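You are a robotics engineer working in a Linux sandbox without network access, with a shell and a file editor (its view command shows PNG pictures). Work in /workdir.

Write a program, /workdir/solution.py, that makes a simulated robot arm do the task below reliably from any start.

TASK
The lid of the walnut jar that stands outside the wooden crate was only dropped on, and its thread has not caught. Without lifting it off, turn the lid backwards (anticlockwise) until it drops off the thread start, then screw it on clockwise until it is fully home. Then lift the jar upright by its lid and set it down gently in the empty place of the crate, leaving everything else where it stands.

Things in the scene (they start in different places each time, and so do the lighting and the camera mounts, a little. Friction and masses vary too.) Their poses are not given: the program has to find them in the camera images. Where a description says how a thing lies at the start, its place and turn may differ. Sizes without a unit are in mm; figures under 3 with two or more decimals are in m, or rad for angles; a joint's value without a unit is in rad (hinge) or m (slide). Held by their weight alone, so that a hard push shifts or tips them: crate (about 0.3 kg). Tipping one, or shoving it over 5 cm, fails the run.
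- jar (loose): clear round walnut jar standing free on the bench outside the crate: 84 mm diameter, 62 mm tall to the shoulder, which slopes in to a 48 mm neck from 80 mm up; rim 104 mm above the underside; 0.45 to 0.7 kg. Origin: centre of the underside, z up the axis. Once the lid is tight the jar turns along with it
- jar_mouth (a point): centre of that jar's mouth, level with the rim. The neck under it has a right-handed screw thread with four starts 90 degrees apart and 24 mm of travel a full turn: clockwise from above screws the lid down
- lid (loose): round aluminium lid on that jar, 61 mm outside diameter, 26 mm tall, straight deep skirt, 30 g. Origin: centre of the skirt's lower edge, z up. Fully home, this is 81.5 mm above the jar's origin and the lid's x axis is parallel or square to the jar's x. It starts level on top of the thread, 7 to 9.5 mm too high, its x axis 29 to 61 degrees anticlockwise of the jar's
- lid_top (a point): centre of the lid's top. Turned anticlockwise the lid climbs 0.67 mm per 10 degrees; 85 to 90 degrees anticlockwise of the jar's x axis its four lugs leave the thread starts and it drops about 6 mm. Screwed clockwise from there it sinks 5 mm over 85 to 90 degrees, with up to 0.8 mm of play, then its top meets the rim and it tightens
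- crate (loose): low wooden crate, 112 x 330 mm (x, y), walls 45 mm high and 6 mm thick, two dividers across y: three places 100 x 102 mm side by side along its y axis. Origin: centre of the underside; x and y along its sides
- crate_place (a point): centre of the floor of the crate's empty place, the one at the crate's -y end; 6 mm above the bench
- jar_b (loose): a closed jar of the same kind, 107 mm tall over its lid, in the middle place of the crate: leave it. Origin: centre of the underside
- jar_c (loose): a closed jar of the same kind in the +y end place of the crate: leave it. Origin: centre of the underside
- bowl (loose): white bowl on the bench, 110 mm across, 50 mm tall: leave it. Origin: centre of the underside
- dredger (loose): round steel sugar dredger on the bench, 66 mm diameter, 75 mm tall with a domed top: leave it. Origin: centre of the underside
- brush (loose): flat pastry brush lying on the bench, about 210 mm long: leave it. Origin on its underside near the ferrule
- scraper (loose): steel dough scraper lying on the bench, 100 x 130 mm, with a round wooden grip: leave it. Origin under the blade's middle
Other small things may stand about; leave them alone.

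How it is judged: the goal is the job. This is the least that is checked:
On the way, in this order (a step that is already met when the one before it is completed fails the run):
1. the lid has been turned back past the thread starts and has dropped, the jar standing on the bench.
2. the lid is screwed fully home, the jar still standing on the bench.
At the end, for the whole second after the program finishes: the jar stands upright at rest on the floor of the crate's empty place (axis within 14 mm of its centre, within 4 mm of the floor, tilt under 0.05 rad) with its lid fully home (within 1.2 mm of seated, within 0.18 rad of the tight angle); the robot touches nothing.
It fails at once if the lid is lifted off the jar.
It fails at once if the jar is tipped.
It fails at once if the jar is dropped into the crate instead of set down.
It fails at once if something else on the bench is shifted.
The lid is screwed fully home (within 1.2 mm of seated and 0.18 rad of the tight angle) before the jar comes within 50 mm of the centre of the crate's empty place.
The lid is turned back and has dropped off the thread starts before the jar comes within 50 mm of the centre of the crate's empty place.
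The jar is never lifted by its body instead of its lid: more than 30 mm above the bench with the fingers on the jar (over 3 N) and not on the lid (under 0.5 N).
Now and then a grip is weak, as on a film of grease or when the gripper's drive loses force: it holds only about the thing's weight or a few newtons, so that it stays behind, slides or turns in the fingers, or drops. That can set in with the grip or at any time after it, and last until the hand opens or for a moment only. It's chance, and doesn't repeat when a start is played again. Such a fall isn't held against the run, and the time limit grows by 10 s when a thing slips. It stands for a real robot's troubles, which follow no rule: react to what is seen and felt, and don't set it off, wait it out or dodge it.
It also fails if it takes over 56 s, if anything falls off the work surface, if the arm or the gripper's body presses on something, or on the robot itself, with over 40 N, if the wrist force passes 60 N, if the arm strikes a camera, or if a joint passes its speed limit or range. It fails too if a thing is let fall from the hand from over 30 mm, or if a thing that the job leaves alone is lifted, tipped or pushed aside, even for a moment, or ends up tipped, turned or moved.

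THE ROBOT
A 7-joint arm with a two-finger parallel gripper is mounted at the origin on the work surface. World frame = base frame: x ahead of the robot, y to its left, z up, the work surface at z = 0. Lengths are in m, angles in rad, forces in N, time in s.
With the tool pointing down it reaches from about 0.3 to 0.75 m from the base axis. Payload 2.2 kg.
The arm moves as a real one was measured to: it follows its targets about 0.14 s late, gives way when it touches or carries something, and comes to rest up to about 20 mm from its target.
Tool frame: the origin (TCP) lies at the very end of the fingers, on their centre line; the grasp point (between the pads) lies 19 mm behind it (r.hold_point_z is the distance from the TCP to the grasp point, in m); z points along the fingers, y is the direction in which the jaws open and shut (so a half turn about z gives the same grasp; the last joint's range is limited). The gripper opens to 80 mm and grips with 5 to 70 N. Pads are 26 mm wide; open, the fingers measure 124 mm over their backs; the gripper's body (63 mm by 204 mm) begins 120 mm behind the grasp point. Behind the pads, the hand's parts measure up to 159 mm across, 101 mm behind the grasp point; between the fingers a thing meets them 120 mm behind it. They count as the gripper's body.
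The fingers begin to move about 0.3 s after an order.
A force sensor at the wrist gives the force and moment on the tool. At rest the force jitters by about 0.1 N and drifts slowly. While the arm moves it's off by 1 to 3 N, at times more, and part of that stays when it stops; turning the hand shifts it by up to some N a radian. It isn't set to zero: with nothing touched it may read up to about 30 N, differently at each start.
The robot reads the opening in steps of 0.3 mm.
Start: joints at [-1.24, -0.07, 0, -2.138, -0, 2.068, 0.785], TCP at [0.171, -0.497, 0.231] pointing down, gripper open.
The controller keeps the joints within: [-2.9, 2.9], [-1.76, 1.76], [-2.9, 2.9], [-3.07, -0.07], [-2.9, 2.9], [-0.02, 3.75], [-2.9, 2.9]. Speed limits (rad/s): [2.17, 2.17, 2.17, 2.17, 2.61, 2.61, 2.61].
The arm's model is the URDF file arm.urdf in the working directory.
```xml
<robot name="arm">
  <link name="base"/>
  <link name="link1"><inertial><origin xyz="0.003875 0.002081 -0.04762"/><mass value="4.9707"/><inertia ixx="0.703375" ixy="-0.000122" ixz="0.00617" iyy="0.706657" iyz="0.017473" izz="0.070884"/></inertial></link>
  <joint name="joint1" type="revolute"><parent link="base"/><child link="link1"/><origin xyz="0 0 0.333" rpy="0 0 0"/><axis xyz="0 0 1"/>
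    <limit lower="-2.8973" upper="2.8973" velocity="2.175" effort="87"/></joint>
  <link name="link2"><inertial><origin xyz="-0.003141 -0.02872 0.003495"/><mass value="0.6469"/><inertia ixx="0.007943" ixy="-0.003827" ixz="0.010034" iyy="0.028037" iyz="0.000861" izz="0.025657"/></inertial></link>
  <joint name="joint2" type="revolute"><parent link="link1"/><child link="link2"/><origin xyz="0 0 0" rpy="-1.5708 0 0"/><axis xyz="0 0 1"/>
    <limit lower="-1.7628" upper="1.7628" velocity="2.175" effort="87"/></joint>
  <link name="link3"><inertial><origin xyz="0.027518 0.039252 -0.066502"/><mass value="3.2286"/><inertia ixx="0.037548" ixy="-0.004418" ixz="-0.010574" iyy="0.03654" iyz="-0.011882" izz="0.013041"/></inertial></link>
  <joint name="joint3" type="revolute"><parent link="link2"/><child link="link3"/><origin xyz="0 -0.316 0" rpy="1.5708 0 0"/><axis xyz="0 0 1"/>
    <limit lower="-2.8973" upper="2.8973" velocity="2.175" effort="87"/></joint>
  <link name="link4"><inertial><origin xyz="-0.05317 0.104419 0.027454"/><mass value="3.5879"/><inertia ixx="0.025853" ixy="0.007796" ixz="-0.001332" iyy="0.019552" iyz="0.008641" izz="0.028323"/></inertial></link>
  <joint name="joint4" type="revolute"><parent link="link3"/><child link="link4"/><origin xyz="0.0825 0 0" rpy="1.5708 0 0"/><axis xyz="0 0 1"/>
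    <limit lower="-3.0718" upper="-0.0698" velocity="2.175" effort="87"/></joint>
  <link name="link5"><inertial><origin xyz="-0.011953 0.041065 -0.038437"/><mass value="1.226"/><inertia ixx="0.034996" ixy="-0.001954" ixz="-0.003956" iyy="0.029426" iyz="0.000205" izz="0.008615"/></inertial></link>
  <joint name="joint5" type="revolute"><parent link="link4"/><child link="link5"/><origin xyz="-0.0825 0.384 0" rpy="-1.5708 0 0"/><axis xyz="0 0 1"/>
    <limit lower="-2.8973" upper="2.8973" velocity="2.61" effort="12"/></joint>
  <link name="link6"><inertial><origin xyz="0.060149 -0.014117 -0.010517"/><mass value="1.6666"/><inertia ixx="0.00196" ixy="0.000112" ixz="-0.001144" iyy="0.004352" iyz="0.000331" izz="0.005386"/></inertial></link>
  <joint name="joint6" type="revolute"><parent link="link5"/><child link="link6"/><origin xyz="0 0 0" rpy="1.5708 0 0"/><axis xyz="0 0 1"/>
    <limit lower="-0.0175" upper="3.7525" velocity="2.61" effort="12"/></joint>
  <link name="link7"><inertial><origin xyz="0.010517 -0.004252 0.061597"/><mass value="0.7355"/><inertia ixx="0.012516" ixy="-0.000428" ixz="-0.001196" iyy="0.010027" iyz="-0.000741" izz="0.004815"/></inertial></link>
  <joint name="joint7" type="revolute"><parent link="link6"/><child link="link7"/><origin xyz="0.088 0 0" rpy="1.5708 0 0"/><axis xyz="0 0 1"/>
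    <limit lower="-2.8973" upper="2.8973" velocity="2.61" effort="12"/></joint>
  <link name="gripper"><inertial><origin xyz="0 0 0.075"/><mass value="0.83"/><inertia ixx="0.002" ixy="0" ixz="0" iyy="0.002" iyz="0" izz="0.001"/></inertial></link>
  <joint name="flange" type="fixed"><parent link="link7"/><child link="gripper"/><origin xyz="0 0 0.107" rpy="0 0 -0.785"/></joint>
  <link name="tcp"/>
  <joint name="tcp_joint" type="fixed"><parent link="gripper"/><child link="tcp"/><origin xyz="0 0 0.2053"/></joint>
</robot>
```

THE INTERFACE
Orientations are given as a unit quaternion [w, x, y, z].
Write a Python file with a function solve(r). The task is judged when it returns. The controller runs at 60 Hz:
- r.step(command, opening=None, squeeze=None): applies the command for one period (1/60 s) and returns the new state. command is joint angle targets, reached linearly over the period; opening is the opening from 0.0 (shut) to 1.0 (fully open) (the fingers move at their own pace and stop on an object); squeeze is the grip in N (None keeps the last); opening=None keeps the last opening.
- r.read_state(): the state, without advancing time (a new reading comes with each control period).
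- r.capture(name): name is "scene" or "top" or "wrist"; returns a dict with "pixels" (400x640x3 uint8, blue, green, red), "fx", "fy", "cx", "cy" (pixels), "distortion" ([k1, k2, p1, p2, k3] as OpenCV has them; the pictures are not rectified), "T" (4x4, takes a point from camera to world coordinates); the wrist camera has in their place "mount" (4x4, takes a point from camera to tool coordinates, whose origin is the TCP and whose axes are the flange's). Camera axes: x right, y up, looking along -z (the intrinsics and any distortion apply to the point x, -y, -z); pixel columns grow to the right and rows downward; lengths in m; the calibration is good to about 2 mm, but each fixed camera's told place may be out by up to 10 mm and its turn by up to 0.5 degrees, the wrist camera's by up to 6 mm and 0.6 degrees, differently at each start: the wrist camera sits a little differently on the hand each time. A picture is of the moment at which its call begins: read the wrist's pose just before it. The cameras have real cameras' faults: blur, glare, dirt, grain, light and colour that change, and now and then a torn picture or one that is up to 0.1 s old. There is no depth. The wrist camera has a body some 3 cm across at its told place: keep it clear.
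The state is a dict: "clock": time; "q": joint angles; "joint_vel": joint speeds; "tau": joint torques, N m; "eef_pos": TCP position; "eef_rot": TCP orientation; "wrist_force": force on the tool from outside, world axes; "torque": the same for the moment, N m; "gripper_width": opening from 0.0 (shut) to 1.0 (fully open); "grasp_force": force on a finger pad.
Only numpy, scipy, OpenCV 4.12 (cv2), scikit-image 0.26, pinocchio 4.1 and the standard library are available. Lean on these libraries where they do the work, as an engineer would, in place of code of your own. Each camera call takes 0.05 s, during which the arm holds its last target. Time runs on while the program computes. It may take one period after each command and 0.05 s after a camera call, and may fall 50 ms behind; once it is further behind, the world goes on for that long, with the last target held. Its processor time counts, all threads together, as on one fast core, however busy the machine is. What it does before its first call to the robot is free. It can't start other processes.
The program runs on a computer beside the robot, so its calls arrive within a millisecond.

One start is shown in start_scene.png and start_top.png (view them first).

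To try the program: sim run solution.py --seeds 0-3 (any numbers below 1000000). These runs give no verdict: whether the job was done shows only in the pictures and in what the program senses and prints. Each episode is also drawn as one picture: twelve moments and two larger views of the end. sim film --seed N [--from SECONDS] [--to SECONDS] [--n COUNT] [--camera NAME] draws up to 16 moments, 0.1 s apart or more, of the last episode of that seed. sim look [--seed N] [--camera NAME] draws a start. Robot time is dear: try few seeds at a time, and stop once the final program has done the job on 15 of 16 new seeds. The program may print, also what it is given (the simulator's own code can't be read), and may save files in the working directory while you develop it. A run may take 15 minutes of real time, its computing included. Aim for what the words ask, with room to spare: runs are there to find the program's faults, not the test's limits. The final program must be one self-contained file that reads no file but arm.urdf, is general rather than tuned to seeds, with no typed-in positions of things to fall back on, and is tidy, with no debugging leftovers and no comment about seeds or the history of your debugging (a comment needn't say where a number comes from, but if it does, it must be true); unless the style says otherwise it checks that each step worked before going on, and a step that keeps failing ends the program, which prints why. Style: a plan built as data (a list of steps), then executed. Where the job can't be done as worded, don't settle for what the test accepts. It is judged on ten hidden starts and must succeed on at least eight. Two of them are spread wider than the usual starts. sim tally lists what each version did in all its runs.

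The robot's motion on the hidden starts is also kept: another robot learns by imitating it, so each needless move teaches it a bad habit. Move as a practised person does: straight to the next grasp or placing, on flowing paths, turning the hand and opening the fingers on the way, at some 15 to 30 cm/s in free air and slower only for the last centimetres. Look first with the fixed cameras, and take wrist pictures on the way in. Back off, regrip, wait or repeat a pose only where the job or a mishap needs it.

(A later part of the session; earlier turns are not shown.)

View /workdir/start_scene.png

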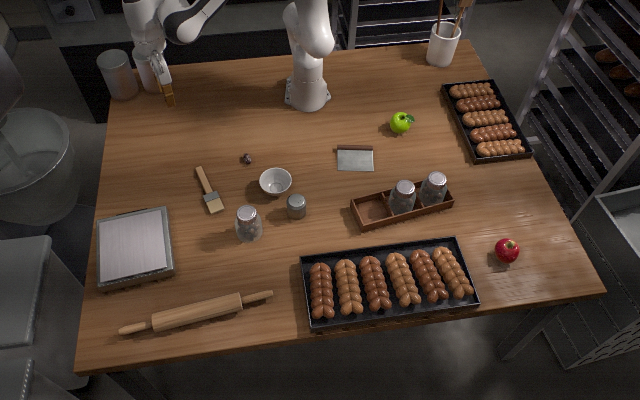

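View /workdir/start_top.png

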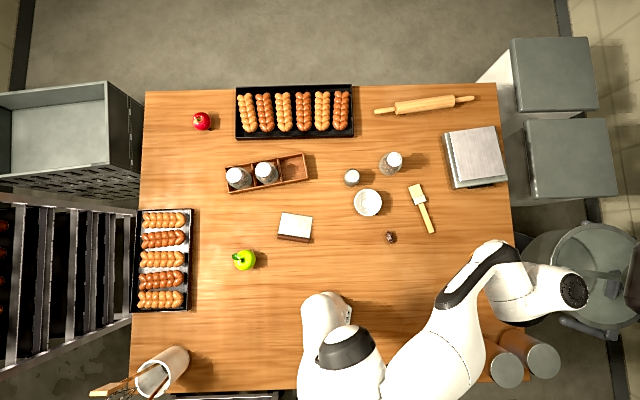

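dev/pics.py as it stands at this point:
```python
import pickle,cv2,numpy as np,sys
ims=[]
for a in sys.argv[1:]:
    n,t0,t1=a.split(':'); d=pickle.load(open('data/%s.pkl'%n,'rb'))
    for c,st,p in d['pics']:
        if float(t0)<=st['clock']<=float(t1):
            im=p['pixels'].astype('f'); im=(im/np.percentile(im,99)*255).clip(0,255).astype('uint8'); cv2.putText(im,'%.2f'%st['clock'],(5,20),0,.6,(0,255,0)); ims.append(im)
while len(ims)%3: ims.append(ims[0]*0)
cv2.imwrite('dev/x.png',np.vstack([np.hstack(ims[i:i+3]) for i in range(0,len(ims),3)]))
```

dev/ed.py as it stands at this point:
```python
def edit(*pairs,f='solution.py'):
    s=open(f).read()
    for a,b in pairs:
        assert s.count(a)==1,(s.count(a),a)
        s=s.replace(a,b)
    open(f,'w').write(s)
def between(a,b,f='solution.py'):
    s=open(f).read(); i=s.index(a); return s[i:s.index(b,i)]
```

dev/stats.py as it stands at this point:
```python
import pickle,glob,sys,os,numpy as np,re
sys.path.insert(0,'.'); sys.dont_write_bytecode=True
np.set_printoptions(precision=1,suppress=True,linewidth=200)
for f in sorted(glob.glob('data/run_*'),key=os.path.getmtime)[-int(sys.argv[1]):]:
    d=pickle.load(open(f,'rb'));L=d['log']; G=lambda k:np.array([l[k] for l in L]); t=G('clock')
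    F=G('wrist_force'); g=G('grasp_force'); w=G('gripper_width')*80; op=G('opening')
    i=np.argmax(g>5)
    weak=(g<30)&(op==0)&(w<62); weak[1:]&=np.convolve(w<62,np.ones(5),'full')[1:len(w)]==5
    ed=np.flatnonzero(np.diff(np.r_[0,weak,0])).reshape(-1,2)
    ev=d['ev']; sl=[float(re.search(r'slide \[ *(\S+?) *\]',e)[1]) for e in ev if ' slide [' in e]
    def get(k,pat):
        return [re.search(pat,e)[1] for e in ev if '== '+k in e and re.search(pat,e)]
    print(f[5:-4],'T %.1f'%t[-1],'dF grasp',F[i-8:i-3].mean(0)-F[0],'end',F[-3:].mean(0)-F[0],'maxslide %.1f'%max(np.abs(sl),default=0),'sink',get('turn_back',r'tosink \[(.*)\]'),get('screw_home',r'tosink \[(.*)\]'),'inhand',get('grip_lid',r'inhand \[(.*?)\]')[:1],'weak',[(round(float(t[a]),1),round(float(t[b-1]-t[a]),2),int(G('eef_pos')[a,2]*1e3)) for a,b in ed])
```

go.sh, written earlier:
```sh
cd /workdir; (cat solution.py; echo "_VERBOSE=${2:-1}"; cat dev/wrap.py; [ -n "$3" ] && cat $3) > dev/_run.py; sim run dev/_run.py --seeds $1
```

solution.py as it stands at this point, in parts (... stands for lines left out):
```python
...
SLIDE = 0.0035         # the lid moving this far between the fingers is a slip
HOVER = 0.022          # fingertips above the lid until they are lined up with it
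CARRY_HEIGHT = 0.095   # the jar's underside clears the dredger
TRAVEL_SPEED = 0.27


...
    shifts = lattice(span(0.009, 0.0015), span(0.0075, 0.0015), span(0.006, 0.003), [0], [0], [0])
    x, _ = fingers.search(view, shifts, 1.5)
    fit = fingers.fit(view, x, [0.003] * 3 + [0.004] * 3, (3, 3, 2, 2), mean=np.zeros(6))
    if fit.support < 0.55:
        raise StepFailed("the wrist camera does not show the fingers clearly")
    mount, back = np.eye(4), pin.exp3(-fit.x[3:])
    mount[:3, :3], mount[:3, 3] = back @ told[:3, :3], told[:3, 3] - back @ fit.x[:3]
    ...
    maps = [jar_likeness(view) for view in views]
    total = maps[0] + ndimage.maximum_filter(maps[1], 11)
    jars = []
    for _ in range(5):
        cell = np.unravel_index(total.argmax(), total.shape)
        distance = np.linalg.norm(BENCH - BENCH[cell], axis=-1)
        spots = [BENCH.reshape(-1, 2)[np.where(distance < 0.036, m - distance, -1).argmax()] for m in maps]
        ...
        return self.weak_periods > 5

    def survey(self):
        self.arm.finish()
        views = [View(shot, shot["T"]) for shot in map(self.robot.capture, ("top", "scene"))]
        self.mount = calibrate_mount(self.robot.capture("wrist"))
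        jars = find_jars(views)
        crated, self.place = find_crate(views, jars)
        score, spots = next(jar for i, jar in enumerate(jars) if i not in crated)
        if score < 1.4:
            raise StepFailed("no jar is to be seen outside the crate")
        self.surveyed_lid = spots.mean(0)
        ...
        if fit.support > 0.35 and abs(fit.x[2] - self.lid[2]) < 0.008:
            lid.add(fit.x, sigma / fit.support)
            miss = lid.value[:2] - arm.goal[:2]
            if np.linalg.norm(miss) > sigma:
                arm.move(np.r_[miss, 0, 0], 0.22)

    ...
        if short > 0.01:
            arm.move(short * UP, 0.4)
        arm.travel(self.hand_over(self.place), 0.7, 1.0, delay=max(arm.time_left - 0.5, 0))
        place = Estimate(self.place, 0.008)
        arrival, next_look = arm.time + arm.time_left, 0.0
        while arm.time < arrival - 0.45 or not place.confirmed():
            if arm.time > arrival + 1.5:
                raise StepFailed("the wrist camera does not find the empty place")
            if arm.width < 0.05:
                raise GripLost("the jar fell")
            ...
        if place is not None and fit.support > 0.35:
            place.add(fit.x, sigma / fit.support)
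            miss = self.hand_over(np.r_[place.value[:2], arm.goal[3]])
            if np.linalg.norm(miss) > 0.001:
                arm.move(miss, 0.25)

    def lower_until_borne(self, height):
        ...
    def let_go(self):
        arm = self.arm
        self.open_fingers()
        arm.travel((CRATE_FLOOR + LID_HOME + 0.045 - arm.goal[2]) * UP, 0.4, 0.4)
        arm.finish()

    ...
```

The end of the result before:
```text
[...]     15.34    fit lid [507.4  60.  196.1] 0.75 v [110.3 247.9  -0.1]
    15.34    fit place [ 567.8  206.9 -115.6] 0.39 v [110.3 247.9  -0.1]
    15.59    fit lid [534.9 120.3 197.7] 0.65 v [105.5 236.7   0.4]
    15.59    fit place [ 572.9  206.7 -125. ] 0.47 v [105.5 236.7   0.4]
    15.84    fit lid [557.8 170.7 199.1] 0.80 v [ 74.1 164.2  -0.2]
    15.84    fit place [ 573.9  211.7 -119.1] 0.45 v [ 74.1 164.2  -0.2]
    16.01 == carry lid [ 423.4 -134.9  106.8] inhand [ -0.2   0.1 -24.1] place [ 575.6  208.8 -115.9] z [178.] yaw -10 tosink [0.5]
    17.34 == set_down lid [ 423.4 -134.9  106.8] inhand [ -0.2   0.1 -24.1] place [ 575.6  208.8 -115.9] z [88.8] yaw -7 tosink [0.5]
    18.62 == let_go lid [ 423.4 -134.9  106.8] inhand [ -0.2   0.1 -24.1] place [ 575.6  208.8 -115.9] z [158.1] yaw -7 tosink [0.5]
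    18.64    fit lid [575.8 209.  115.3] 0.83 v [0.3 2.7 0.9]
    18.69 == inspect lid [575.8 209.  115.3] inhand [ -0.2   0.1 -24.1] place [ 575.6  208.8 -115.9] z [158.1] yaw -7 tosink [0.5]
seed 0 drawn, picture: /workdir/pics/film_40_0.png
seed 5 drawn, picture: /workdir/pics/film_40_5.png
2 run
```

```bash
cd /workdir; python3 dev/pics.py run_2813_12375:9.2:11.1
```

View /workdir/dev/x.png

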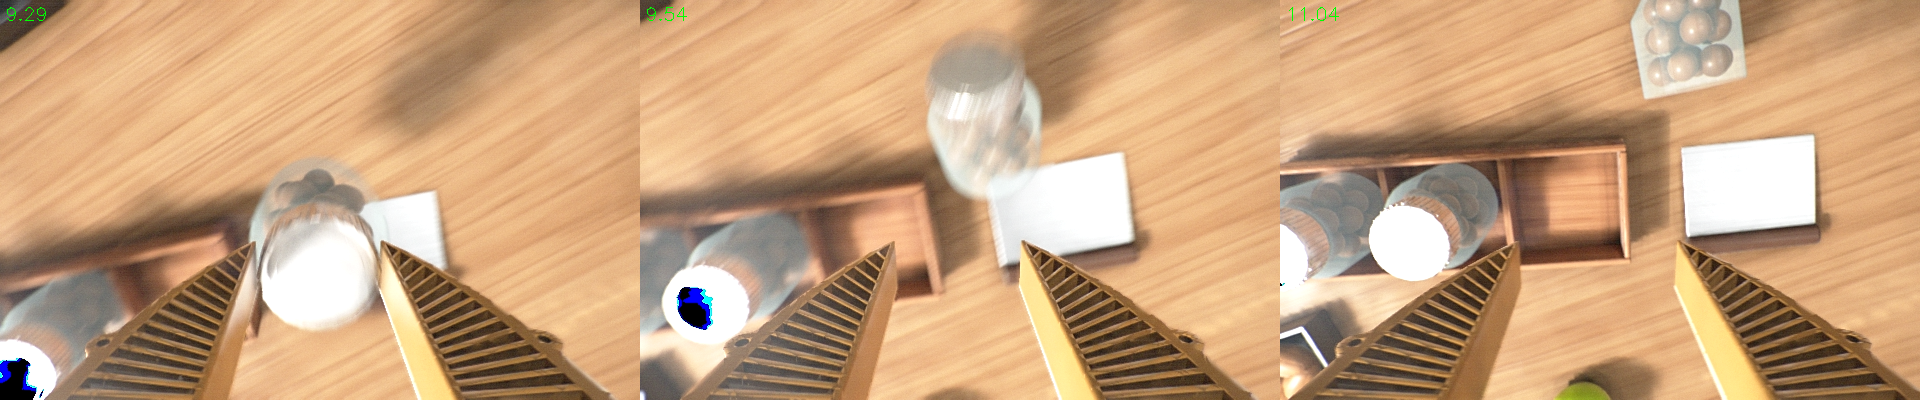

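```bash
cd /workdir; cat > dev/final.py <<'E'
import pickle,glob,sys,os,numpy as np,re,cv2
sys.path.insert(0,'.'); sys.dont_write_bytecode=True
import solution as S
np.set_printoptions(precision=1,suppress=True,linewidth=200)
ims=[]
for f in sorted(glob.glob('data/run_*'),key=os.path.getmtime)[-int(sys.argv[1]):]:
    d=pickle.load(open(f,'rb')); c,st,p=d['pics'][-1]; T=S.tool_frame(st['q'])
    v=S.View(p,T@d['mount']); lid=S.find_lid(v,np.r_[T[:2,3],.1135],.015,.001)
    for side in (1,-1): v.hide(S.transform(T,(S.FINGER_BLOCK+(0,.04,0))*(1,side,1)))
    v.hide(lid.x+S.HANGING_JAR)
    x,_=S.find_place(v,np.r_[lid.x[:2],np.arctan2(T[1,0],T[0,0])],.012,.09); F=S.PLACE.fit(v,x,(.005,.005,.05),(3,2,2))
    num=lambda e:np.array(re.search(r'\[(.*?)\]',e)[1].split(),float)
    pl=[(num(e)[:2]-F.x[:2]*1e3) for e in d['ev'] if 'fit place' in e]
    pr=[np.array(re.search(r'place \[(.*?)\]',e)[1].split(),float)[:2]-F.x[:2]*1e3 for e in d['ev'] if '== reach' in e][-1]
    print(f[5:-4],'off',(lid.x[:2]-F.x[:2])*1e3,'%.2f %.2f'%(lid.support,F.support),'prior',pr,'sight',*pl)
    im=p['pixels'][100:300,170:470].astype('f'); ims.append(cv2.resize((im/np.percentile(im,92)*230).clip(0,255).astype('uint8'),None,fx=1.5,fy=1.5))
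while len(ims)%4: ims.append(ims[0]*0)
cv2.imwrite('dev/x.png',np.vstack([np.hstack(ims[i:i+4]) for i in range(0,len(ims),4)]))
E
python3 dev/final.py 14
```

View /workdir/dev/x.png

```text
run_2717_12167 off [-1.1 -0.9] 0.86 0.63 prior [-1.8 -0.2] sight [ 0.8 -3.9] [ 0.2 -1.9] [-0.4 -0.6]
run_2951_12351 off [ 2.6 -1.8] 0.83 0.59 prior [-0.1  0.6] sight [ 1.5 -0.4] [  4.6 -16. ] [ 2.6 -1.4] [  3.4 -13.7] [-0.3 -4.2] [-0.6 -0.1]
run_2777_12539 off [ 0.9 -1.1] 0.72 0.66 prior [ 3.8 -1.9] sight [ 0.4 -1.1] [ 1.1 -0.9] [ 0.3 -0.4]
run_2596_12257 off [ 0.9 -1.5] 0.78 0.63 prior [ 0.6 -0.7] sight [-3.3  7.5] [0.4 0.7] [ 0.3 -0. ]
run_2744_12378 off [ 1.8 -1.2] 0.75 0.47 prior [ 1.5 -0.8] sight [-0.3 -1.5] [-0.4  0.3] [-0.2 -0.7]
run_2870_12521 off [ 2.3 -0.8] 0.67 0.74 prior [0.3 1.8] sight [ 4.3 -0.7] [-3.8  2. ] [ 1.8 -0.2]
run_3018_12485 off [ 3.6 -2.5] 0.70 0.65 prior [ 2.9 -2.3] sight [ 1.9 -3.1] [ 0.8 -1.2] [-0.1 -1.2]
run_2840_12222 off [-0.8 -1. ] 0.78 0.69 prior [ 3.8 -3.1] sight [-0.6 -3.5] [-1.5 -0.1] [-1.6 -3.2] [-0.8 -0.6] [-0.6 -0.9] [-1.2 -0.7]
run_2770_12219 off [-0.1 -2.9] 0.88 0.75 prior [-0.6  1.8] sight [ 0.7 -2.7] [-0.2 -3.3] [-0.2 -1.4]
run_3055_12540 off [ 0.2 -1.1] 0.84 0.46 prior [-0.6 -0.3] sight [-1.8 -1.8] [-3.9  7.2] [-1.9 -1.8]
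run_2757_12162 off [-3.6 -1. ] 0.77 0.61 prior [-6.1 -3.9] sight [-10.    0.3] [-4.3  2.6] [-1.6  1.6] [-3.2 -0.7]
run_2932_12383 off [ 0.6 -2.8] 0.77 0.57 prior [0.7 1.1] sight [1.9 0.6] [-1.1 -1.5] [-0.6  0.7]
run_2813_12375 off [ 3.5 15.5] 0.38 0.40 prior [-7.7 45.1] sight [-12.2  39. ] [-12.3  40. ]
run_2816_12471 off [ 1.6 -1.3] 0.83 0.75 prior [ 1.9 -1.5] sight [-5.9 -3.4] [-0.8 -3.6] [0.2 1.4]
```

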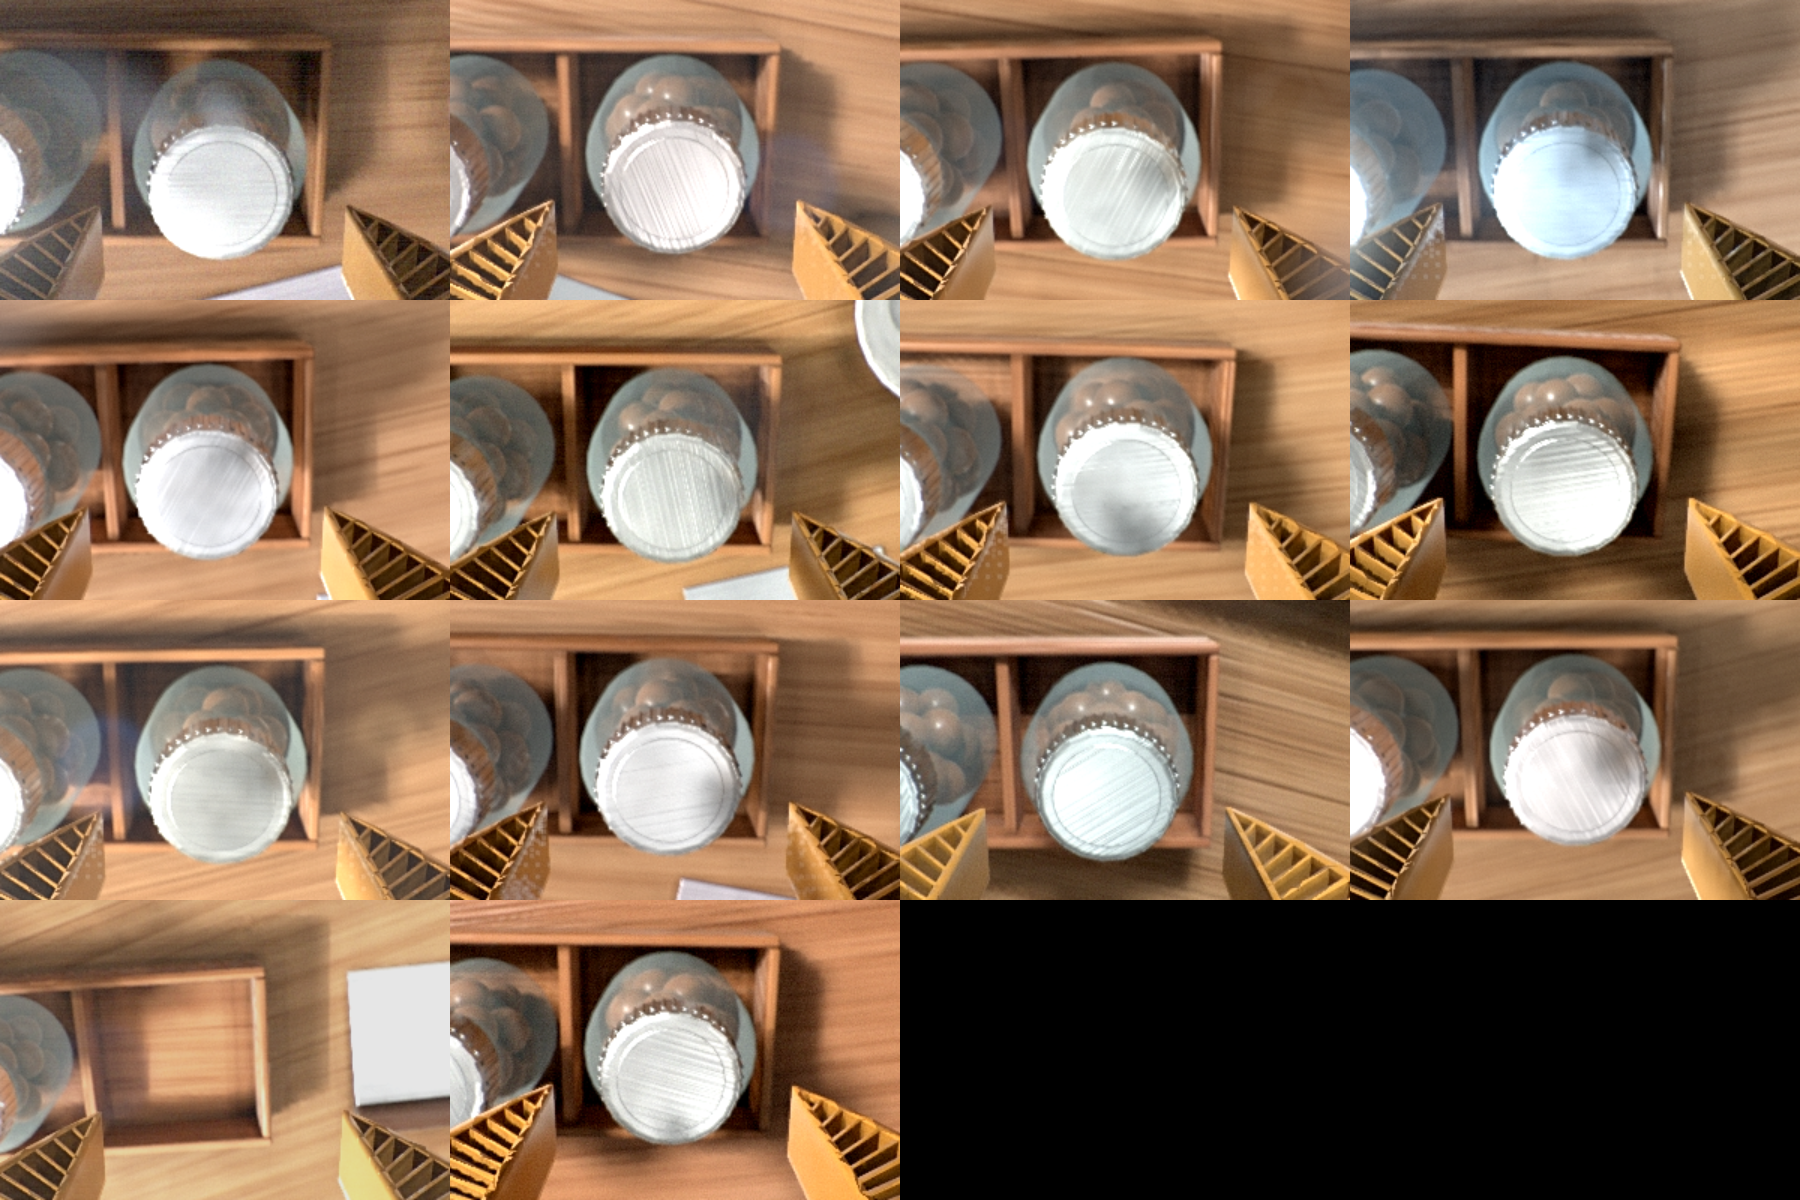

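```bash
cd /workdir; python3 -B - <<'E'
import sys; sys.path.insert(0,'dev')
from ed import *
edit(
("place = Estimate(self.place, 0.008)","place = Estimate(self.place, 0.015)"),
("""        arrival, next_look = arm.time + arm.time_left, 0.0
        while arm.time < arrival - 0.45 or not place.confirmed():
""","""        arrival, next_look = arm.time + arm.time_left, 0.0
        arm.move(-DIP * UP, 0.35, delay=arm.time_left - 0.45)
        while arm.time < arrival - 0.15 or not place.confirmed():
"""),
("TRAVEL_SPEED = 0.27","DIP = 0.028            # and, this much lower on arrival, still clears the crate\nTRAVEL_SPEED = 0.27"),
("                arm.move(miss, 0.25)","                arm.move(miss, 0.2)"),
("if np.linalg.norm(miss) > 0.001:","if np.linalg.norm(miss) > 0.5 * sigma:"),
("if np.linalg.norm(miss) > sigma:","if np.linalg.norm(miss) > 1.3 * sigma:"),
("if fit.support < 0.55:\n        raise StepFailed(\"the wrist","if fit.support < 0.45:\n        raise StepFailed(\"the wrist"),
("if score < 1.4:","if score < 1.25:"),
("    for _ in range(5):\n        cell","    for _ in range(6):\n        cell"),
("arm.travel((CRATE_FLOOR + LID_HOME + 0.045 - arm.goal[2]) * UP, 0.4, 0.4)","arm.travel(max(CRATE_FLOOR + LID_HOME + 0.045 - arm.goal[2], 0) * UP, 0.4, 0.4)"),
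("        self.arm.finish()\n        views","        views"),
)
E
sed -n '/^# -* the arm/,$p' solution.py; bash dev/go.sh 20-27 0; python3 dev/stats.py 8; python3 dev/final.py 8
```

```text
# ---------------------------------------------------------------- the arm
PERIOD = 1 / 60
MODEL = pin.buildModelFromUrdf("arm.urdf")
DATA = MODEL.createData()
TCP, FLANGE = MODEL.getFrameId("tcp"), MODEL.getFrameId("gripper")
# How the arm answers its targets, fitted to recorded torques: springs and dampers in the joints and
# at the flange, behind a short delay, against dry friction and a steady torque offset.
JOINT_SPRING, JOINT_DAMPER = np.diag([40., 30, 50, 25, 35, 25, 10]), np.diag([5., 6, 5, 5.5, 3, 2, 1])
FLANGE_SPRING, FLANGE_DAMPER = np.diag([400.] * 3 + [15.] * 3), np.diag([37.] * 3 + [2.] * 3)
DELAY = 0.025
FRICTION = np.array([0.9, 1.45, 0.7, 0.88, 0.4, 0.47, 0.39])
TORQUE_OFFSET = np.array([0, -1.65, 0, 0.7, 0, 0.06, 0.07])
ROTOR_INERTIA = np.array([0.15, 0.3, 0.15, 0.15, 0.07, 0.07, 0.05])
STEERED = [0, 1, 3, 4, 5, 6]  # the third joint is spare
UP, LEVEL = np.array([0., 0, 1, 0]), np.array([1., 1, 0, 1])


def tool_frame(q):
    pin.framesForwardKinematics(MODEL, DATA, q)
    return DATA.oMf[TCP].homogeneous.copy()


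def jacobian(q, frame):
    return pin.computeFrameJacobian(MODEL, DATA, q, frame, pin.LOCAL_WORLD_ALIGNED)


def pointing_down(yaw):
    cos, sin = np.cos(yaw), np.sin(yaw)
    return np.array([[cos, sin, 0], [sin, -cos, 0], [0, 0, -1]])


def joints_for(pose, q):
    """The joint angles near q for a pose (x, y, z, yaw) of the downward-pointing hand."""
    q = q.copy()
    for _ in range(3):
        frame = tool_frame(q)
        error = np.r_[pose[:3] - frame[:3, 3], pin.log3(pointing_down(pose[3]) @ frame[:3, :3].T)]
        q[STEERED] += np.linalg.solve(jacobian(q, TCP)[:, STEERED], error)
    return q


@dataclass
class Stroke:
    """A straight move with smooth speed ramps. Strokes that overlap in time add up to a flowing path."""
    shift: np.ndarray
    start: float
    rise: float
    cruise: float
    fall: float

    @property
    def end(self):
        return self.start + self.rise + self.cruise + self.fall

    def at(self, time):
        def ramp(t, length):
            u = np.clip(t, 0, length)
            return (u - length / np.pi * np.sin(np.pi * u / length)) / 2 + max(t - length, 0)

        t = time - self.start
        done = ramp(t, self.rise) - ramp(t - self.rise - self.cruise, self.fall)
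        return self.shift * done / (self.rise / 2 + self.cruise + self.fall / 2)


class Arm:
    """Follows a path of poses (x, y, z, yaw), making up for the arm's lag, friction and softness."""

    def __init__(self, robot):
        self.robot = robot
        self.state = robot.read_state()
        self.q = self.state["q"].copy()
        self.origin = self.pose
        self.strokes = []
        self.give = 0.0          # upward speed on top of the strokes, for moves led by touch
        self.load = 0.0          # weight to bear (negative: force to press down with)
        self.trim = np.zeros(2)  # integrated level force against what the model leaves out
        self.opening, self.squeeze = 1.0, SQUEEZE
        self.force = self.zero = self.state["wrist_force"][2]  # vertical, smoothed
        self.twist = 0.0         # the last joint's torque, smoothed: unlike the sensor's it does not drift

    @property
    def time(self):
        return self.state["clock"]

    @property
    def pose(self):
        frame, q = tool_frame(self.state["q"]), self.state["q"]
        near = q[0] + q[2] - q[6] + np.pi / 4
        yaw = near + (np.arctan2(frame[1, 0], frame[0, 0]) - near + np.pi) % (2 * np.pi) - np.pi
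        return np.r_[frame[:3, 3], yaw]

    @property
    def velocity(self):
        return (jacobian(self.state["q"], TCP) @ self.state["joint_vel"])[[0, 1, 2, 5]]

    @property
    def goal(self):
        return self.origin + sum(stroke.shift for stroke in self.strokes)

    @property
    def time_left(self):
        return max([stroke.end - self.time for stroke in self.strokes], default=0.0)

    @property
    def felt(self):
        """Upward force on the hand since the sensor was last zeroed."""
        return self.force - self.zero

    @property
    def width(self):
        return 0.08 * self.state["gripper_width"]

    def planned(self, ahead=0.0):
        return self.origin + self.give * ahead * UP + sum(s.at(self.time + ahead) for s in self.strokes)

    def move(self, shift, rise, cruise=0.0, fall=None, delay=0.0):
        """Add a stroke to the path."""
        self.strokes.append(Stroke(np.array(shift, float), self.time + 2 * PERIOD + delay,
                                   rise, max(cruise, 0.0), fall or rise))

    def travel(self, shift, rise, fall, delay=0.0):
        """Add a stroke at travelling speed."""
        duration = max(np.linalg.norm(shift[:3]) / TRAVEL_SPEED, abs(shift[3]) / 1.3)
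        self.move(shift, rise, duration - (rise + fall) / 2, fall, delay)

    def brake(self, duration=0.2):
        """Give up the rest of the path and come to rest."""
        now = self.planned()
        velocity = (self.planned(PERIOD) - now) / PERIOD
        self.origin, self.give = now, 0.0
        self.strokes = [Stroke(velocity * (DELAY + duration / 2), self.time, 1e-6, DELAY, duration)]

    def stay_at_height(self):
        """Make the height that the hand has come to by touch the planned one."""
        self.origin, self.give = self.origin + (self.pose - self.planned()) * UP, 0.0

    def tick(self, held_for=0.0):
        """One control period. held_for: how long its target will then be held for a picture."""
        q, speed = self.state["q"], self.state["joint_vel"]
        self.q[2] += 0.1 * (0.98 * q[2] - self.q[2])
        self.q = joints_for(self.planned(), self.q)
        lead, dt = PERIOD + DELAY + held_for / 2, 0.03
        before, wanted, after = (joints_for(self.planned(lead + k * dt), self.q) for k in (-1, 0, 1))
        velocity, acceleration = (after - before) / (2 * dt), (after - 2 * wanted + before) / dt ** 2
        velocity_now = (before - self.q) / (lead - dt)

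        flange, tip = jacobian(q, FLANGE), jacobian(q, TCP)[:3]
        spring = JOINT_SPRING + flange.T @ FLANGE_SPRING @ flange
        damper = JOINT_DAMPER + flange.T @ FLANGE_DAMPER @ flange
        error = self.q - q
        miss = tip[:2] @ error
        self.trim = np.clip(self.trim + 4000 * PERIOD * (miss - np.clip(miss, -2e-4, 2e-4)), -3, 3)
        torque = (pin.crba(MODEL, DATA, q) + np.diag(ROTOR_INERTIA)) @ acceleration + damper @ velocity
        torque += TORQUE_OFFSET + 0.8 * FRICTION * np.tanh((velocity + 5 * error) / 0.01)
        torque += tip.T @ np.r_[self.trim, self.load]
        correction = 2.0 * error + 0.07 * (velocity_now - speed)
        target = wanted + np.linalg.solve(spring, torque) + correction
        target = np.clip(target, MODEL.lowerPositionLimit + 0.03, MODEL.upperPositionLimit - 0.03)
        self.observe(self.robot.step(target, opening=self.opening, squeeze=self.squeeze))

    def observe(self, state):
        self.origin = self.origin + self.give * (state["clock"] - self.time) * UP
        self.state = state
        self.force += 0.3 * (state["wrist_force"][2] - self.force)
        self.twist += 0.25 * (state["tau"][6] - self.twist)
        self.origin = self.origin + sum(s.shift for s in self.strokes if s.end <= self.time)
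        self.strokes = [s for s in self.strokes if s.end > self.time]

    def run_until(self, condition, timeout):
        """Follow the path until the condition holds; False if the time runs out first."""
        deadline = self.time + timeout
        while not condition():
            if self.time > deadline:
                return False
            self.tick()
        return True

    def finish(self):
        while self.strokes:
            self.tick()

    def capture(self):
        """A wrist picture, and the tool's frame when it was taken."""
        self.tick(held_for=0.05)
        frame = tool_frame(self.state["q"])
        return self.robot.capture("wrist"), frame

    def catch_up(self):
        """Take in the time that has passed over a picture."""
        self.observe(self.robot.read_state())


# ---------------------------------------------------------------- the job
FINGER_BLOCK = np.array([(x, y, z) for x in (-0.014, 0.014)
                         for y, z in ((0, 0.002), (0.003, 0.002), (0.012, -0.013), (0.042, -0.09), (0, -0.09))])
HANGING_JAR = np.concatenate([at_height((radius + 0.002) * circle(16), height - LID_HOME)
                              for height, radius in JAR_PROFILE])


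HELIX = np.array([0, 0, THREAD_LEAD, 1])  # the hand's move per rad of anticlockwise turn


class Job:
    """What is known about the scene, and the steps that act on it."""

    def __init__(self, robot):
        self.robot = robot
        self.arm = Arm(robot)
        self.mount = None
        self.surveyed_lid = None  # where the fixed cameras have the lid, until the wrist camera knows better
        self.lid = None           # centre of the lid's top when the jar last stood
        self.lid_in_hand = None   # the same point in tool coordinates
        self.place = None         # centre of the empty place, and the crate's yaw
        self.to_sink = None       # once the lid has dropped: how far, at the least, it still is from home
        self.underside = None     # how far the jar's underside is below the fingertips
        self.held_at = None       # where the jar was last felt to hang from the hand
        self.back_press = BACK_PRESS
        self.running_twist = [RUNNING_TWIST]
        self.weak_periods = 0
        self.placed = False

    # ---- looking
    def wrist_view(self):
        shot, frame = self.arm.capture()
        view = View(shot, frame @ self.mount)
        for side in (1, -1):
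            view.hide(transform(frame, (FINGER_BLOCK + (0, self.arm.width / 2, 0)) * (1, side, 1)))
        return view, frame

    def sighting_sigma(self):
        """How far off a sighting may be, given that a picture on the move is blurred and can be late."""
        return 0.0005 + 0.03 * np.linalg.norm(self.arm.velocity[:2]) + 0.003 * abs(self.arm.velocity[2])

    def lid_between_fingers(self, view, frame):
        """The lid's top in tool coordinates, or None if it is not between the fingers."""
        lying = self.lid_in_hand + lattice([0], span(0.002, 0.002), span(0.022, 0.001))
        x, _ = LID.search(view, transform(frame, lying), 2.5)
        fit = LID.fit(view, x, (0.01, 0.01, 0.01), (6, 4, 3, 2, 2))
        seen = transform(np.linalg.inv(frame), fit.x)
        return seen if fit.support > 0.5 and seen[2] < 0 and np.abs(seen[:2]).max() < 0.012 else None

    def see_lid_in_hand(self):
        for _ in range(3):
            seen = self.lid_between_fingers(*self.wrist_view())
            self.arm.catch_up()
            if seen is not None:
                return seen
        raise GripLost("the lid is no longer between the fingers")

    def slide(self, seen):
        """How far the lid has slid towards the fingertips, from its direction alone (its range is less sure)."""
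        lens = self.mount[:3, 3]
        ray = seen - lens
        return lens[2] + ray[2] * (self.lid_in_hand[0] - lens[0]) / ray[0] - self.lid_in_hand[2]

    def check_lid_unmoved(self):
        seen = self.see_lid_in_hand()
        if abs(self.slide(seen)) > SLIDE:
            raise GripLost("the lid slid between the fingers")
        return seen

    def grip_is_weak(self):
        weak = self.arm.state["grasp_force"] < 0.4 * SQUEEZE
        self.weak_periods = self.weak_periods + 1 if weak else 0
        return self.weak_periods > 5

    def survey(self):
        views = [View(shot, shot["T"]) for shot in map(self.robot.capture, ("top", "scene"))]
        self.mount = calibrate_mount(self.robot.capture("wrist"))
        jars = find_jars(views)
        crated, self.place = find_crate(views, jars)
        score, spots = next(jar for i, jar in enumerate(jars) if i not in crated)
        if score < 1.25:
            raise StepFailed("no jar is to be seen outside the crate")
        self.surveyed_lid = spots.mean(0)
        self.lid = np.r_[self.surveyed_lid, LID_LOOSE]
        self.arm.catch_up()

    # ---- taking hold
    def grip_yaw(self):
        """The nearest turn of the hand that leaves the last joint room for the turning still to do."""
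        bearing = np.arctan2(self.lid[1], self.lid[0])
        least = 0.6 if self.to_sink is None else min((self.lid[2] - LID_HOME) / THREAD_LEAD - 0.8, 1.0)
        return np.clip(self.arm.goal[3], bearing + least, bearing + 1.8)

    def reach_lid(self):
        """One sweep to above the lid and down round it, steered by wrist pictures on the way."""
        arm = self.arm
        shift = np.r_[self.lid + (0, 0, HOVER), self.grip_yaw()] - arm.goal
        if self.surveyed_lid is None and np.linalg.norm(shift[:2]) < 0.006:
            arm.travel(shift - (HOVER + GRIP_DEPTH) * UP, 0.22, 0.22)
            arm.run_until(lambda: arm.time_left < 0.48, 5)
            return
        if shift[2] > 0:
            arm.move(shift * UP, 0.3)
            arm.travel(shift * LEVEL, 0.4, 0.6, delay=0.45)
        else:
            arm.travel(shift * LEVEL, 0.6, 1.1)
            arm.move(shift * UP, 0.7, delay=max(arm.time_left - 1.2, 0))
        arm.run_until(lambda: np.linalg.norm(arm.pose[:2] - self.lid[:2]) < 0.11, 6)

        lid = Estimate(self.lid, 0.015)
        deadline, next_look, lowering = arm.time + 4, 0.0, False
        while not (lowering and arm.time_left < 0.45 and lid.confirmed(0.0015)):
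            if arm.time > deadline:
                raise StepFailed("the wrist camera does not find the lid")
            if arm.time >= next_look:
                self.steer_to_lid(lid)
                next_look = arm.time + 0.2
            lined_up = np.linalg.norm(arm.planned(0.3)[:2] - lid.value[:2]) < 0.004
            if not lowering and lined_up and lid.confirmed(0.008):
                arm.move(-(HOVER + GRIP_DEPTH) * UP, 0.4, fall=0.6)
                arm.zero, lowering = arm.force, True
            if lowering and arm.felt > 8:
                arm.brake(0.05)
                self.lid[:2] = lid.value[:2]
                raise StepFailed("a finger meets something on the way down")
            arm.tick()
        self.lid[:2] = lid.value[:2]
        if self.surveyed_lid is not None:  # the fixed cameras are out by about as much at the crate
            self.place[:2] += self.lid[:2] - self.surveyed_lid
            self.surveyed_lid = None

    def steer_to_lid(self, lid):
        arm = self.arm
        view, _ = self.wrist_view()
        sigma = self.sighting_sigma()
        fit = find_lid(view, np.r_[lid.value[:2], self.lid[2]], 0.01 if lid.confirmed() else 0.03, 0.004)
        arm.catch_up()
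        if fit.support > 0.35 and abs(fit.x[2] - self.lid[2]) < 0.008:
            lid.add(fit.x, sigma / fit.support)
            miss = lid.value[:2] - arm.goal[:2]
            if np.linalg.norm(miss) > 1.3 * sigma:
                arm.move(np.r_[miss, 0, 0], 0.22)

    def grip_lid(self):
        arm = self.arm
        arm.opening, arm.squeeze = 0.0, SQUEEZE
< truncated lines 339-415 >
...nderside, self.held_at = arm.pose[2], arm.pose[:2]
        arm.stay_at_height()
        arm.move(CARRY_HEIGHT * UP, 0.6, fall=0.5)
        while arm.pose[2] < self.underside + 0.01:
            arm.load = min(arm.load + 50 * PERIOD, JAR_WEIGHT)
            arm.tick()
            if self.grip_is_weak() or not arm.strokes:
                raise GripLost("the grip went weak")
        if arm.felt > -0.4 * JAR_WEIGHT:
            raise GripLost("the jar stays behind")
        self.check_lid_unmoved()

    def hand_over(self, place):
        """The level shift that brings the held jar over the place, the camera looking along the crate."""
        offset = pointing_down(place[2]) @ self.lid_in_hand
        return (np.r_[place[:2] - offset[:2], 0, place[2]] - self.arm.goal) * LEVEL

    def follow_slide(self, seen):
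        """If the hanging jar has slid, squeeze harder and allow for its new height. Returns the slide."""
        slide = self.slide(seen)
        if abs(slide) < SLIDE:
            return 0.0
        self.arm.squeeze = HARD_SQUEEZE
        self.underside += slide
        self.lid_in_hand = self.lid_in_hand + (0, 0, slide)
        return slide

    def carry(self):
        """Swing the jar over the empty place, steered by wrist pictures of the crate on the way."""
        arm = self.arm
        short = self.underside + CARRY_HEIGHT - arm.goal[2]
        if short > 0.01:
            arm.move(short * UP, 0.4)
        arm.travel(self.hand_over(self.place), 0.7, 1.0, delay=max(arm.time_left - 0.5, 0))
        place = Estimate(self.place, 0.015)
        arrival, next_look = arm.time + arm.time_left, 0.0
        arm.move(-DIP * UP, 0.35, delay=arm.time_left - 0.45)
        while arm.time < arrival - 0.15 or not place.confirmed():
            if arm.time > arrival + 1.5:
                raise StepFailed("the wrist camera does not find the empty place")
            if arm.width < 0.05:
                raise GripLost("the jar fell")
            light = arm.felt > -0.4 * JAR_WEIGHT
            if not light:
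                self.held_at = arm.pose[:2]
            if self.grip_is_weak():
                arm.squeeze = HARD_SQUEEZE
            near = np.linalg.norm(arm.pose[:2] - self.place[:2]) < 0.17
            if arm.time >= next_look and (near or light):
                self.look_while_carrying(place if near else None)
                next_look = arm.time + 0.17
            arm.tick()
        self.place = place.value

    def look_while_carrying(self, place):
        arm = self.arm
        view, frame = self.wrist_view()
        sigma = self.sighting_sigma() + 0.001
        seen = self.lid_between_fingers(view, frame)
        if place is not None:
            view.hide(transform(frame, self.lid_in_hand) + HANGING_JAR)
            x, _ = find_place(view, place.value, 0.015, 0.06)
            fit = PLACE.fit(view, x, (0.005, 0.005, 0.05), (3, 2, 2))
        arm.catch_up()
        if seen is None and arm.felt > -0.3 * JAR_WEIGHT:
            raise GripLost("the jar fell")
        slide = 0.0 if seen is None else self.follow_slide(seen)
        if slide:
            arm.move(slide * UP, 0.2)
        if place is not None and fit.support > 0.35:
            place.add(fit.x, sigma / fit.support)
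            miss = self.hand_over(np.r_[place.value[:2], arm.goal[3]])
            if np.linalg.norm(miss) > 0.5 * sigma:
                arm.move(miss, 0.2)

    def lower_until_borne(self, height):
        """Lower the hand to about this height, slowly at the end, until the jar's weight starts to leave it."""
        arm = self.arm
        arm.move(min(height + 0.004 - arm.goal[2], 0) * UP, 0.5, fall=0.75)
        arm.move(-0.014 * UP, 0.3, 0.5, 0.2, delay=0.9)
        hanging, borne = arm.felt, False
        while arm.strokes and not borne:
            arm.tick()
            hanging += 0.03 * (arm.felt - hanging)
            slow = abs(arm.velocity[2]) < 0.03 and arm.time_left < 1.0
            borne = arm.felt > (hanging + 1.8 if slow else -0.2 * JAR_WEIGHT) or arm.width < 0.05
        arm.brake(0.05)
        arm.stay_at_height()
        if borne:
            arm.load = 0.0
        return borne

    def set_down(self):
        arm = self.arm
        self.held_at = self.place[:2]
        if not self.lower_until_borne(self.underside + CRATE_FLOOR):
            raise StepFailed("the jar does not come to stand")
        if abs(arm.pose[2] - self.underside - CRATE_FLOOR) > 0.0025:
            self.follow_slide(self.see_lid_in_hand())
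            if arm.pose[2] - self.underside - CRATE_FLOOR > 0.005:
                arm.load = JAR_WEIGHT
                raise StepFailed("the jar meets something above the crate's floor")

    def open_fingers(self):
        arm = self.arm
        arm.opening = 1.0
        if not arm.run_until(lambda: arm.width > 0.066, 2.5):
            raise StepFailed("the fingers do not open")

    def let_go(self):
        arm = self.arm
        self.open_fingers()
        arm.travel(max(CRATE_FLOOR + LID_HOME + 0.045 - arm.goal[2], 0) * UP, 0.4, 0.4)
        arm.finish()

    def stands_in_place(self):
        return (np.linalg.norm(self.lid[:2] - self.place[:2]) < 0.012
                and abs(self.lid[2] - CRATE_FLOOR - LID_HOME) < 0.005)

    def find_standing_lid(self, guess, half_width):
        """Look until the lid is seen level and, if the jar has had to be searched for, no longer rocking."""
        deadline, last = self.arm.time + 2.5, None
        while self.arm.time < deadline:
            fit = find_lid(self.wrist_view()[0], guess, half_width, 0.01)
            self.arm.catch_up()
            if fit.support > 0.55 and abs(fit.x[2] - guess[2]) < 0.012:
                if np.linalg.norm(fit.x[:2] - (guess if last is None else last)[:2]) < 0.003:
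                    self.lid = fit.x
                    return
                last = fit.x
            self.arm.run_until(lambda: False, 0.1)
        raise StepFailed("the jar is not to be seen standing upright")

    def inspect(self):
        self.find_standing_lid(np.r_[self.place[:2], CRATE_FLOOR + LID_HOME], 0.015)
        if not self.stands_in_place():
            raise StepFailed("the jar does not stand on the floor of its place")

    def recover(self):
        """After a slip: stop, stand the jar down if it still hangs, open the fingers and find the lid again."""
        arm = self.arm
        lifted = self.underside is not None
        if not lifted or arm.width < 0.05:
            arm.opening = 1.0
        arm.brake(0.15 + 0.8 * np.linalg.norm(arm.velocity[:2]))
        arm.finish()
        if lifted and arm.width > 0.05 and arm.felt < -0.3 * JAR_WEIGHT:
            if np.linalg.norm(arm.pose[:2] - self.lid[:2]) > 0.01:
                raise StepFailed("the jar hangs in the fingers, but its lid is not to be seen")
            self.lower_until_borne(self.underside)
        arm.load, self.underside = 0.0, None
        self.open_fingers()
        arm.run_until(lambda: arm.width > 0.078, 0.5)
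        height = LID_LOOSE if self.to_sink is None else LID_HOME + 0.003
        self.find_standing_lid(np.r_[self.held_at if lifted else arm.pose[:2], height], 0.075 if lifted else 0.015)
        self.placed = self.stands_in_place()
        self.lid[2] = max(self.lid[2], LID_HOME)


# ---------------------------------------------------------------- the plan
@dataclass
class Step:
    name: str
    action: Callable
    needless: Callable = lambda job: False  # true once the step's result already stands
    retry_from: str = ""                    # where to take the plan up if it fails, if not at itself


PLAN = [
    Step("survey the bench", Job.survey),
    Step("reach for the lid", Job.reach_lid),
    Step("grip the lid", Job.grip_lid),
    Step("turn the lid back", Job.turn_back, needless=lambda job: job.to_sink is not None),
    Step("screw the lid home", Job.screw_home),
    Step("lift the jar", Job.lift),
    Step("carry the jar", Job.carry),
    Step("set the jar down", Job.set_down, retry_from="carry the jar"),
    Step("let go", Job.let_go),
    Step("check the jar", Job.inspect),
]
ATTEMPTS = 4


def solve(r):
    job = Job(r)
    names = [step.name for step in PLAN]
    failures = dict.fromkeys(names, 0)
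    index = 0
    while index < len(PLAN):
        step = PLAN[index]
        try:
            if not step.needless(job):
                step.action(job)
            index += 1
        except StepFailed as failure:
            print(f"{job.arm.time:.1f} s, {step.name}: {failure}")
            failures[step.name] += 1
            if failures[step.name] == ATTEMPTS:
                print(f"Giving up: '{step.name}' failed {ATTEMPTS} times.")
                return
            resume = step.retry_from or step.name
            if isinstance(failure, GripLost):
                try:
                    job.recover()
                except StepFailed as reason:
                    print(f"Giving up: {reason}.")
                    return
                resume = "let go" if job.placed else "reach for the lid"
            index = names.index(resume)
    print(f"Done after {job.arm.time:.1f} s: the jar stands in the crate, its lid screwed home.")
seed 20: ran (14.57 s, 0.23 s of it while the program computed)
  peaks (forces smoothed over 0.04 s; joint_speed as a share of its limit): {'wrist_N': 7.2, 'joint_speed': 0.46}
  printed:
    Done after 13.3 s: the jar stands in the crate, its lid screwed home.
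    run_2770_12623
    13.27 == inspect lid [510.  197.3 114. ] inhand [ -0.3  -0.1 -26.3] place [509.  198.6  22.5] z [158.2] yaw 1 tosink [0.4]
seed 21: ran (15.07 s, 0.3 s of it while the program computed)
  peaks (forces smoothed over 0.04 s; joint_speed as a share of its limit): {'wrist_N': 7.06, 'joint_speed': 0.46}
  printed:
    Done after 13.8 s: the jar stands in the crate, its lid screwed home.
    run_3040_12599
    13.77 == inspect lid [536.4 270.6 114.2] inhand [ -0.8  -0.6 -19. ] place [ 534.1  271.1 -240.6] z [158.1] yaw -14 tosink [0.4]
seed 22: ran (13.87 s, 0.08 s of it while the program computed)
  peaks (forces smoothed over 0.04 s; joint_speed as a share of its limit): {'wrist_N': 7.1, 'joint_speed': 0.46}
  printed:
    Done after 12.6 s: the jar stands in the crate, its lid screwed home.
    run_2702_12314
    12.57 == inspect lid [593.4 157.9 114.1] inhand [ -0.8  -0.2 -24.3] place [593.4 158.1  69.8] z [158.1] yaw 6 tosink [0.4]
seed 23: ran (14.51 s, 0.17 s of it while the program computed)
  peaks (forces smoothed over 0.04 s; joint_speed as a share of its limit): {'wrist_N': 8.18, 'joint_speed': 0.46}
  printed:
    Done after 13.2 s: the jar stands in the crate, its lid screwed home.
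    run_2841_12219
    13.21 == inspect lid [461.5 186.  115.7] inhand [ -1.4  -0.3 -26. ] place [ 460.5  186.3 -222.6] z [158.3] yaw -13 tosink [0.5]
seed 24: ran (14.11 s, 0.09 s of it while the program computed)
  peaks (forces smoothed over 0.04 s; joint_speed as a share of its limit): {'wrist_N': 7.42, 'joint_speed': 0.46}
  printed:
    Done after 12.8 s: the jar stands in the crate, its lid screwed home.
    run_2708_12457
    12.81 == inspect lid [509.  135.3 115.2] inhand [ -2.   -0.3 -22.8] place [508.2 135.2  12.6] z [158.2] yaw 1 tosink [0.5]
seed 25: ran (14.76 s, 0.07 s of it while the program computed)
  peaks (forces smoothed over 0.04 s; joint_speed as a share of its limit): {'wrist_N': 7.46, 'joint_speed': 0.46}
  printed:
    Done after 13.5 s: the jar stands in the crate, its lid screwed home.
    run_2722_12463
    13.46 == inspect lid [484.4  66.4 114.3] inhand [ -1.9  -0.1 -21.2] place [483.1  66.7 -23. ] z [158.3] yaw -3 tosink [0.3]
seed 26: ran (14.06 s, 0.24 s of it while the program computed)
  peaks (forces smoothed over 0.04 s; joint_speed as a share of its limit): {'wrist_N': 7.07, 'joint_speed': 0.46}
  printed:
    Done after 12.8 s: the jar stands in the crate, its lid screwed home.
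    run_2989_12362
    12.76 == inspect lid [514.2 220.2 113.7] inhand [ -0.8   0.1 -22.9] place [514.1 220.6 134.7] z [158.2] yaw 8 tosink [0.4]
seed 27: ran (13.74 s, 0.16 s of it while the program computed)
  peaks (forces smoothed over 0.04 s; joint_speed as a share of its limit): {'wrist_N': 7.96, 'joint_speed': 0.46}
  printed:
    Done after 12.4 s: the jar stands in the crate, its lid screwed home.
    run_2784_12490
    12.44 == inspect lid [599.1  90.6 114.3] inhand [ -2.1  -0.3 -24.7] place [ 597.1   91.4 -102.3] z [158.1] yaw -7 tosink [0.4]
seed 20 drawn, picture: /workdir/pics/film_48_20.png
seed 21 drawn, picture: /workdir/pics/film_48_21.png
seed 22 drawn, picture: /workdir/pics/film_48_22.png
seed 23 drawn, picture: /workdir/pics/film_48_23.png
seed 24 drawn, picture: /workdir/pics/film_48_24.png
seed 25 drawn, picture: /workdir/pics/film_48_25.png
seed 26 drawn, picture: /workdir/pics/film_48_26.png
seed 27 drawn, picture: /workdir/pics/film_48_27.png
8 run
run_3040_12599 T 13.7 dF grasp [-0.4  0.2  0. ] end [-0.2  0.1 -0.2] maxslide 2.3 sink ['7.'] ['0.4'] inhand [' -0.8  -0.6 -19. '] weak []
run_2702_12314 T 12.5 dF grasp [0.8 0.1 0.1] end [ 0.2 -0.3 -0.1] maxslide 1.0 sink ['6.7'] ['0.4'] inhand [' -0.8  -0.2 -24.3'] weak []
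run_2841_12219 T 13.2 dF grasp [-1.7  1.1  0.1] end [-1.2  1.1 -0.4] maxslide 0.5 sink ['6.7'] ['0.5'] inhand [' -1.4  -0.3 -26. '] weak []
run_2770_12623 T 13.2 dF grasp [-1.  -1.5  0.4] end [-1.3 -1.2 -0.1] maxslide 2.7 sink ['6.6'] ['0.4'] inhand [' -0.3  -0.1 -26.3'] weak []
run_2989_12362 T 12.7 dF grasp [ 0.   0.2 -0.1] end [ 0.1 -0.1 -0.2] maxslide 2.1 sink ['6.5'] ['0.4'] inhand [' -0.8   0.1 -22.9'] weak []
run_2722_12463 T 13.4 dF grasp [0.1 0.1 0.1] end [0.1 0.1 0. ] maxslide 1.7 sink ['6.7'] ['0.3'] inhand [' -1.9  -0.1 -21.2'] weak []
run_2708_12457 T 12.8 dF grasp [ 0.4 -0.7  0.1] end [ 0.2 -0.6 -0. ] maxslide 0.7 sink ['7.'] ['0.5'] inhand [' -2.   -0.3 -22.8'] weak []
run_2784_12490 T 12.4 dF grasp [-0.4  1.1 -0.1] end [-0.3  1.1 -0.4] maxslide 0.9 sink ['6.8'] ['0.4'] inhand [' -2.1  -0.3 -24.7'] weak []
run_3040_12599 off [ 2.4 -0.6] 0.78 0.68 prior [0.9 0.4] sight [ 1.2 -1.8] [ 0.  -2.6] [-0.3 -1.3] [0.1 0.1]
run_2702_12314 off [-0.7  0.5] 0.81 0.63 prior [0.4 0. ] sight [-0.9  0.4] [-0.4 -1.5] [-0.4  2.4] [-0.8  0.7] [-0.7  0.8]
run_2841_12219 off [ 0.5 -0.3] 0.78 0.65 prior [ 4.3 -0.5] sight [ 2.8 -0.4] [ 1.2 -2.4] [ 0.1 -0.3] [0.  0.3]
run_2770_12623 off [ 1.1 -0.5] 0.78 0.66 prior [ 1.4 -0.2] sight [ 1.3 -1.4] [ 0.3 -1.6] [-1.6  3.8] [-0.1  1. ]
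run_2989_12362 off [-0.1  0. ] 0.80 0.74 prior [-0.2 -0.3] sight [-0.6 10.6] [-0.3 -1.4] [-0.  -0.4] [-0.2  0.6]
run_2722_12463 off [ 0.3 -1.3] 0.78 0.64 prior [ 2.7 -3. ] sight [ 8.3 -4.2] [-1.2 -5.5] [ 0.1 -0.7] [-0.  -1.3] [-0.9 -0.9]
run_2708_12457 off [0.5 0.4] 0.66 0.68 prior [1.1 1.2] sight [0.5 3. ] [0.5 0.5] [0.1 0.9] [-0.2  0.4] [-0.1 -0.4] [0.2 0.6] [0.3 0.1] [-0.   0.1]
run_2784_12490 off [ 2.1 -0.6] 0.83 0.68 prior [ 1.4 -0.2] sight [-1.2 -3.3] [-0.5 -2.1] [0.1 0.5] [0.  0.2]
```

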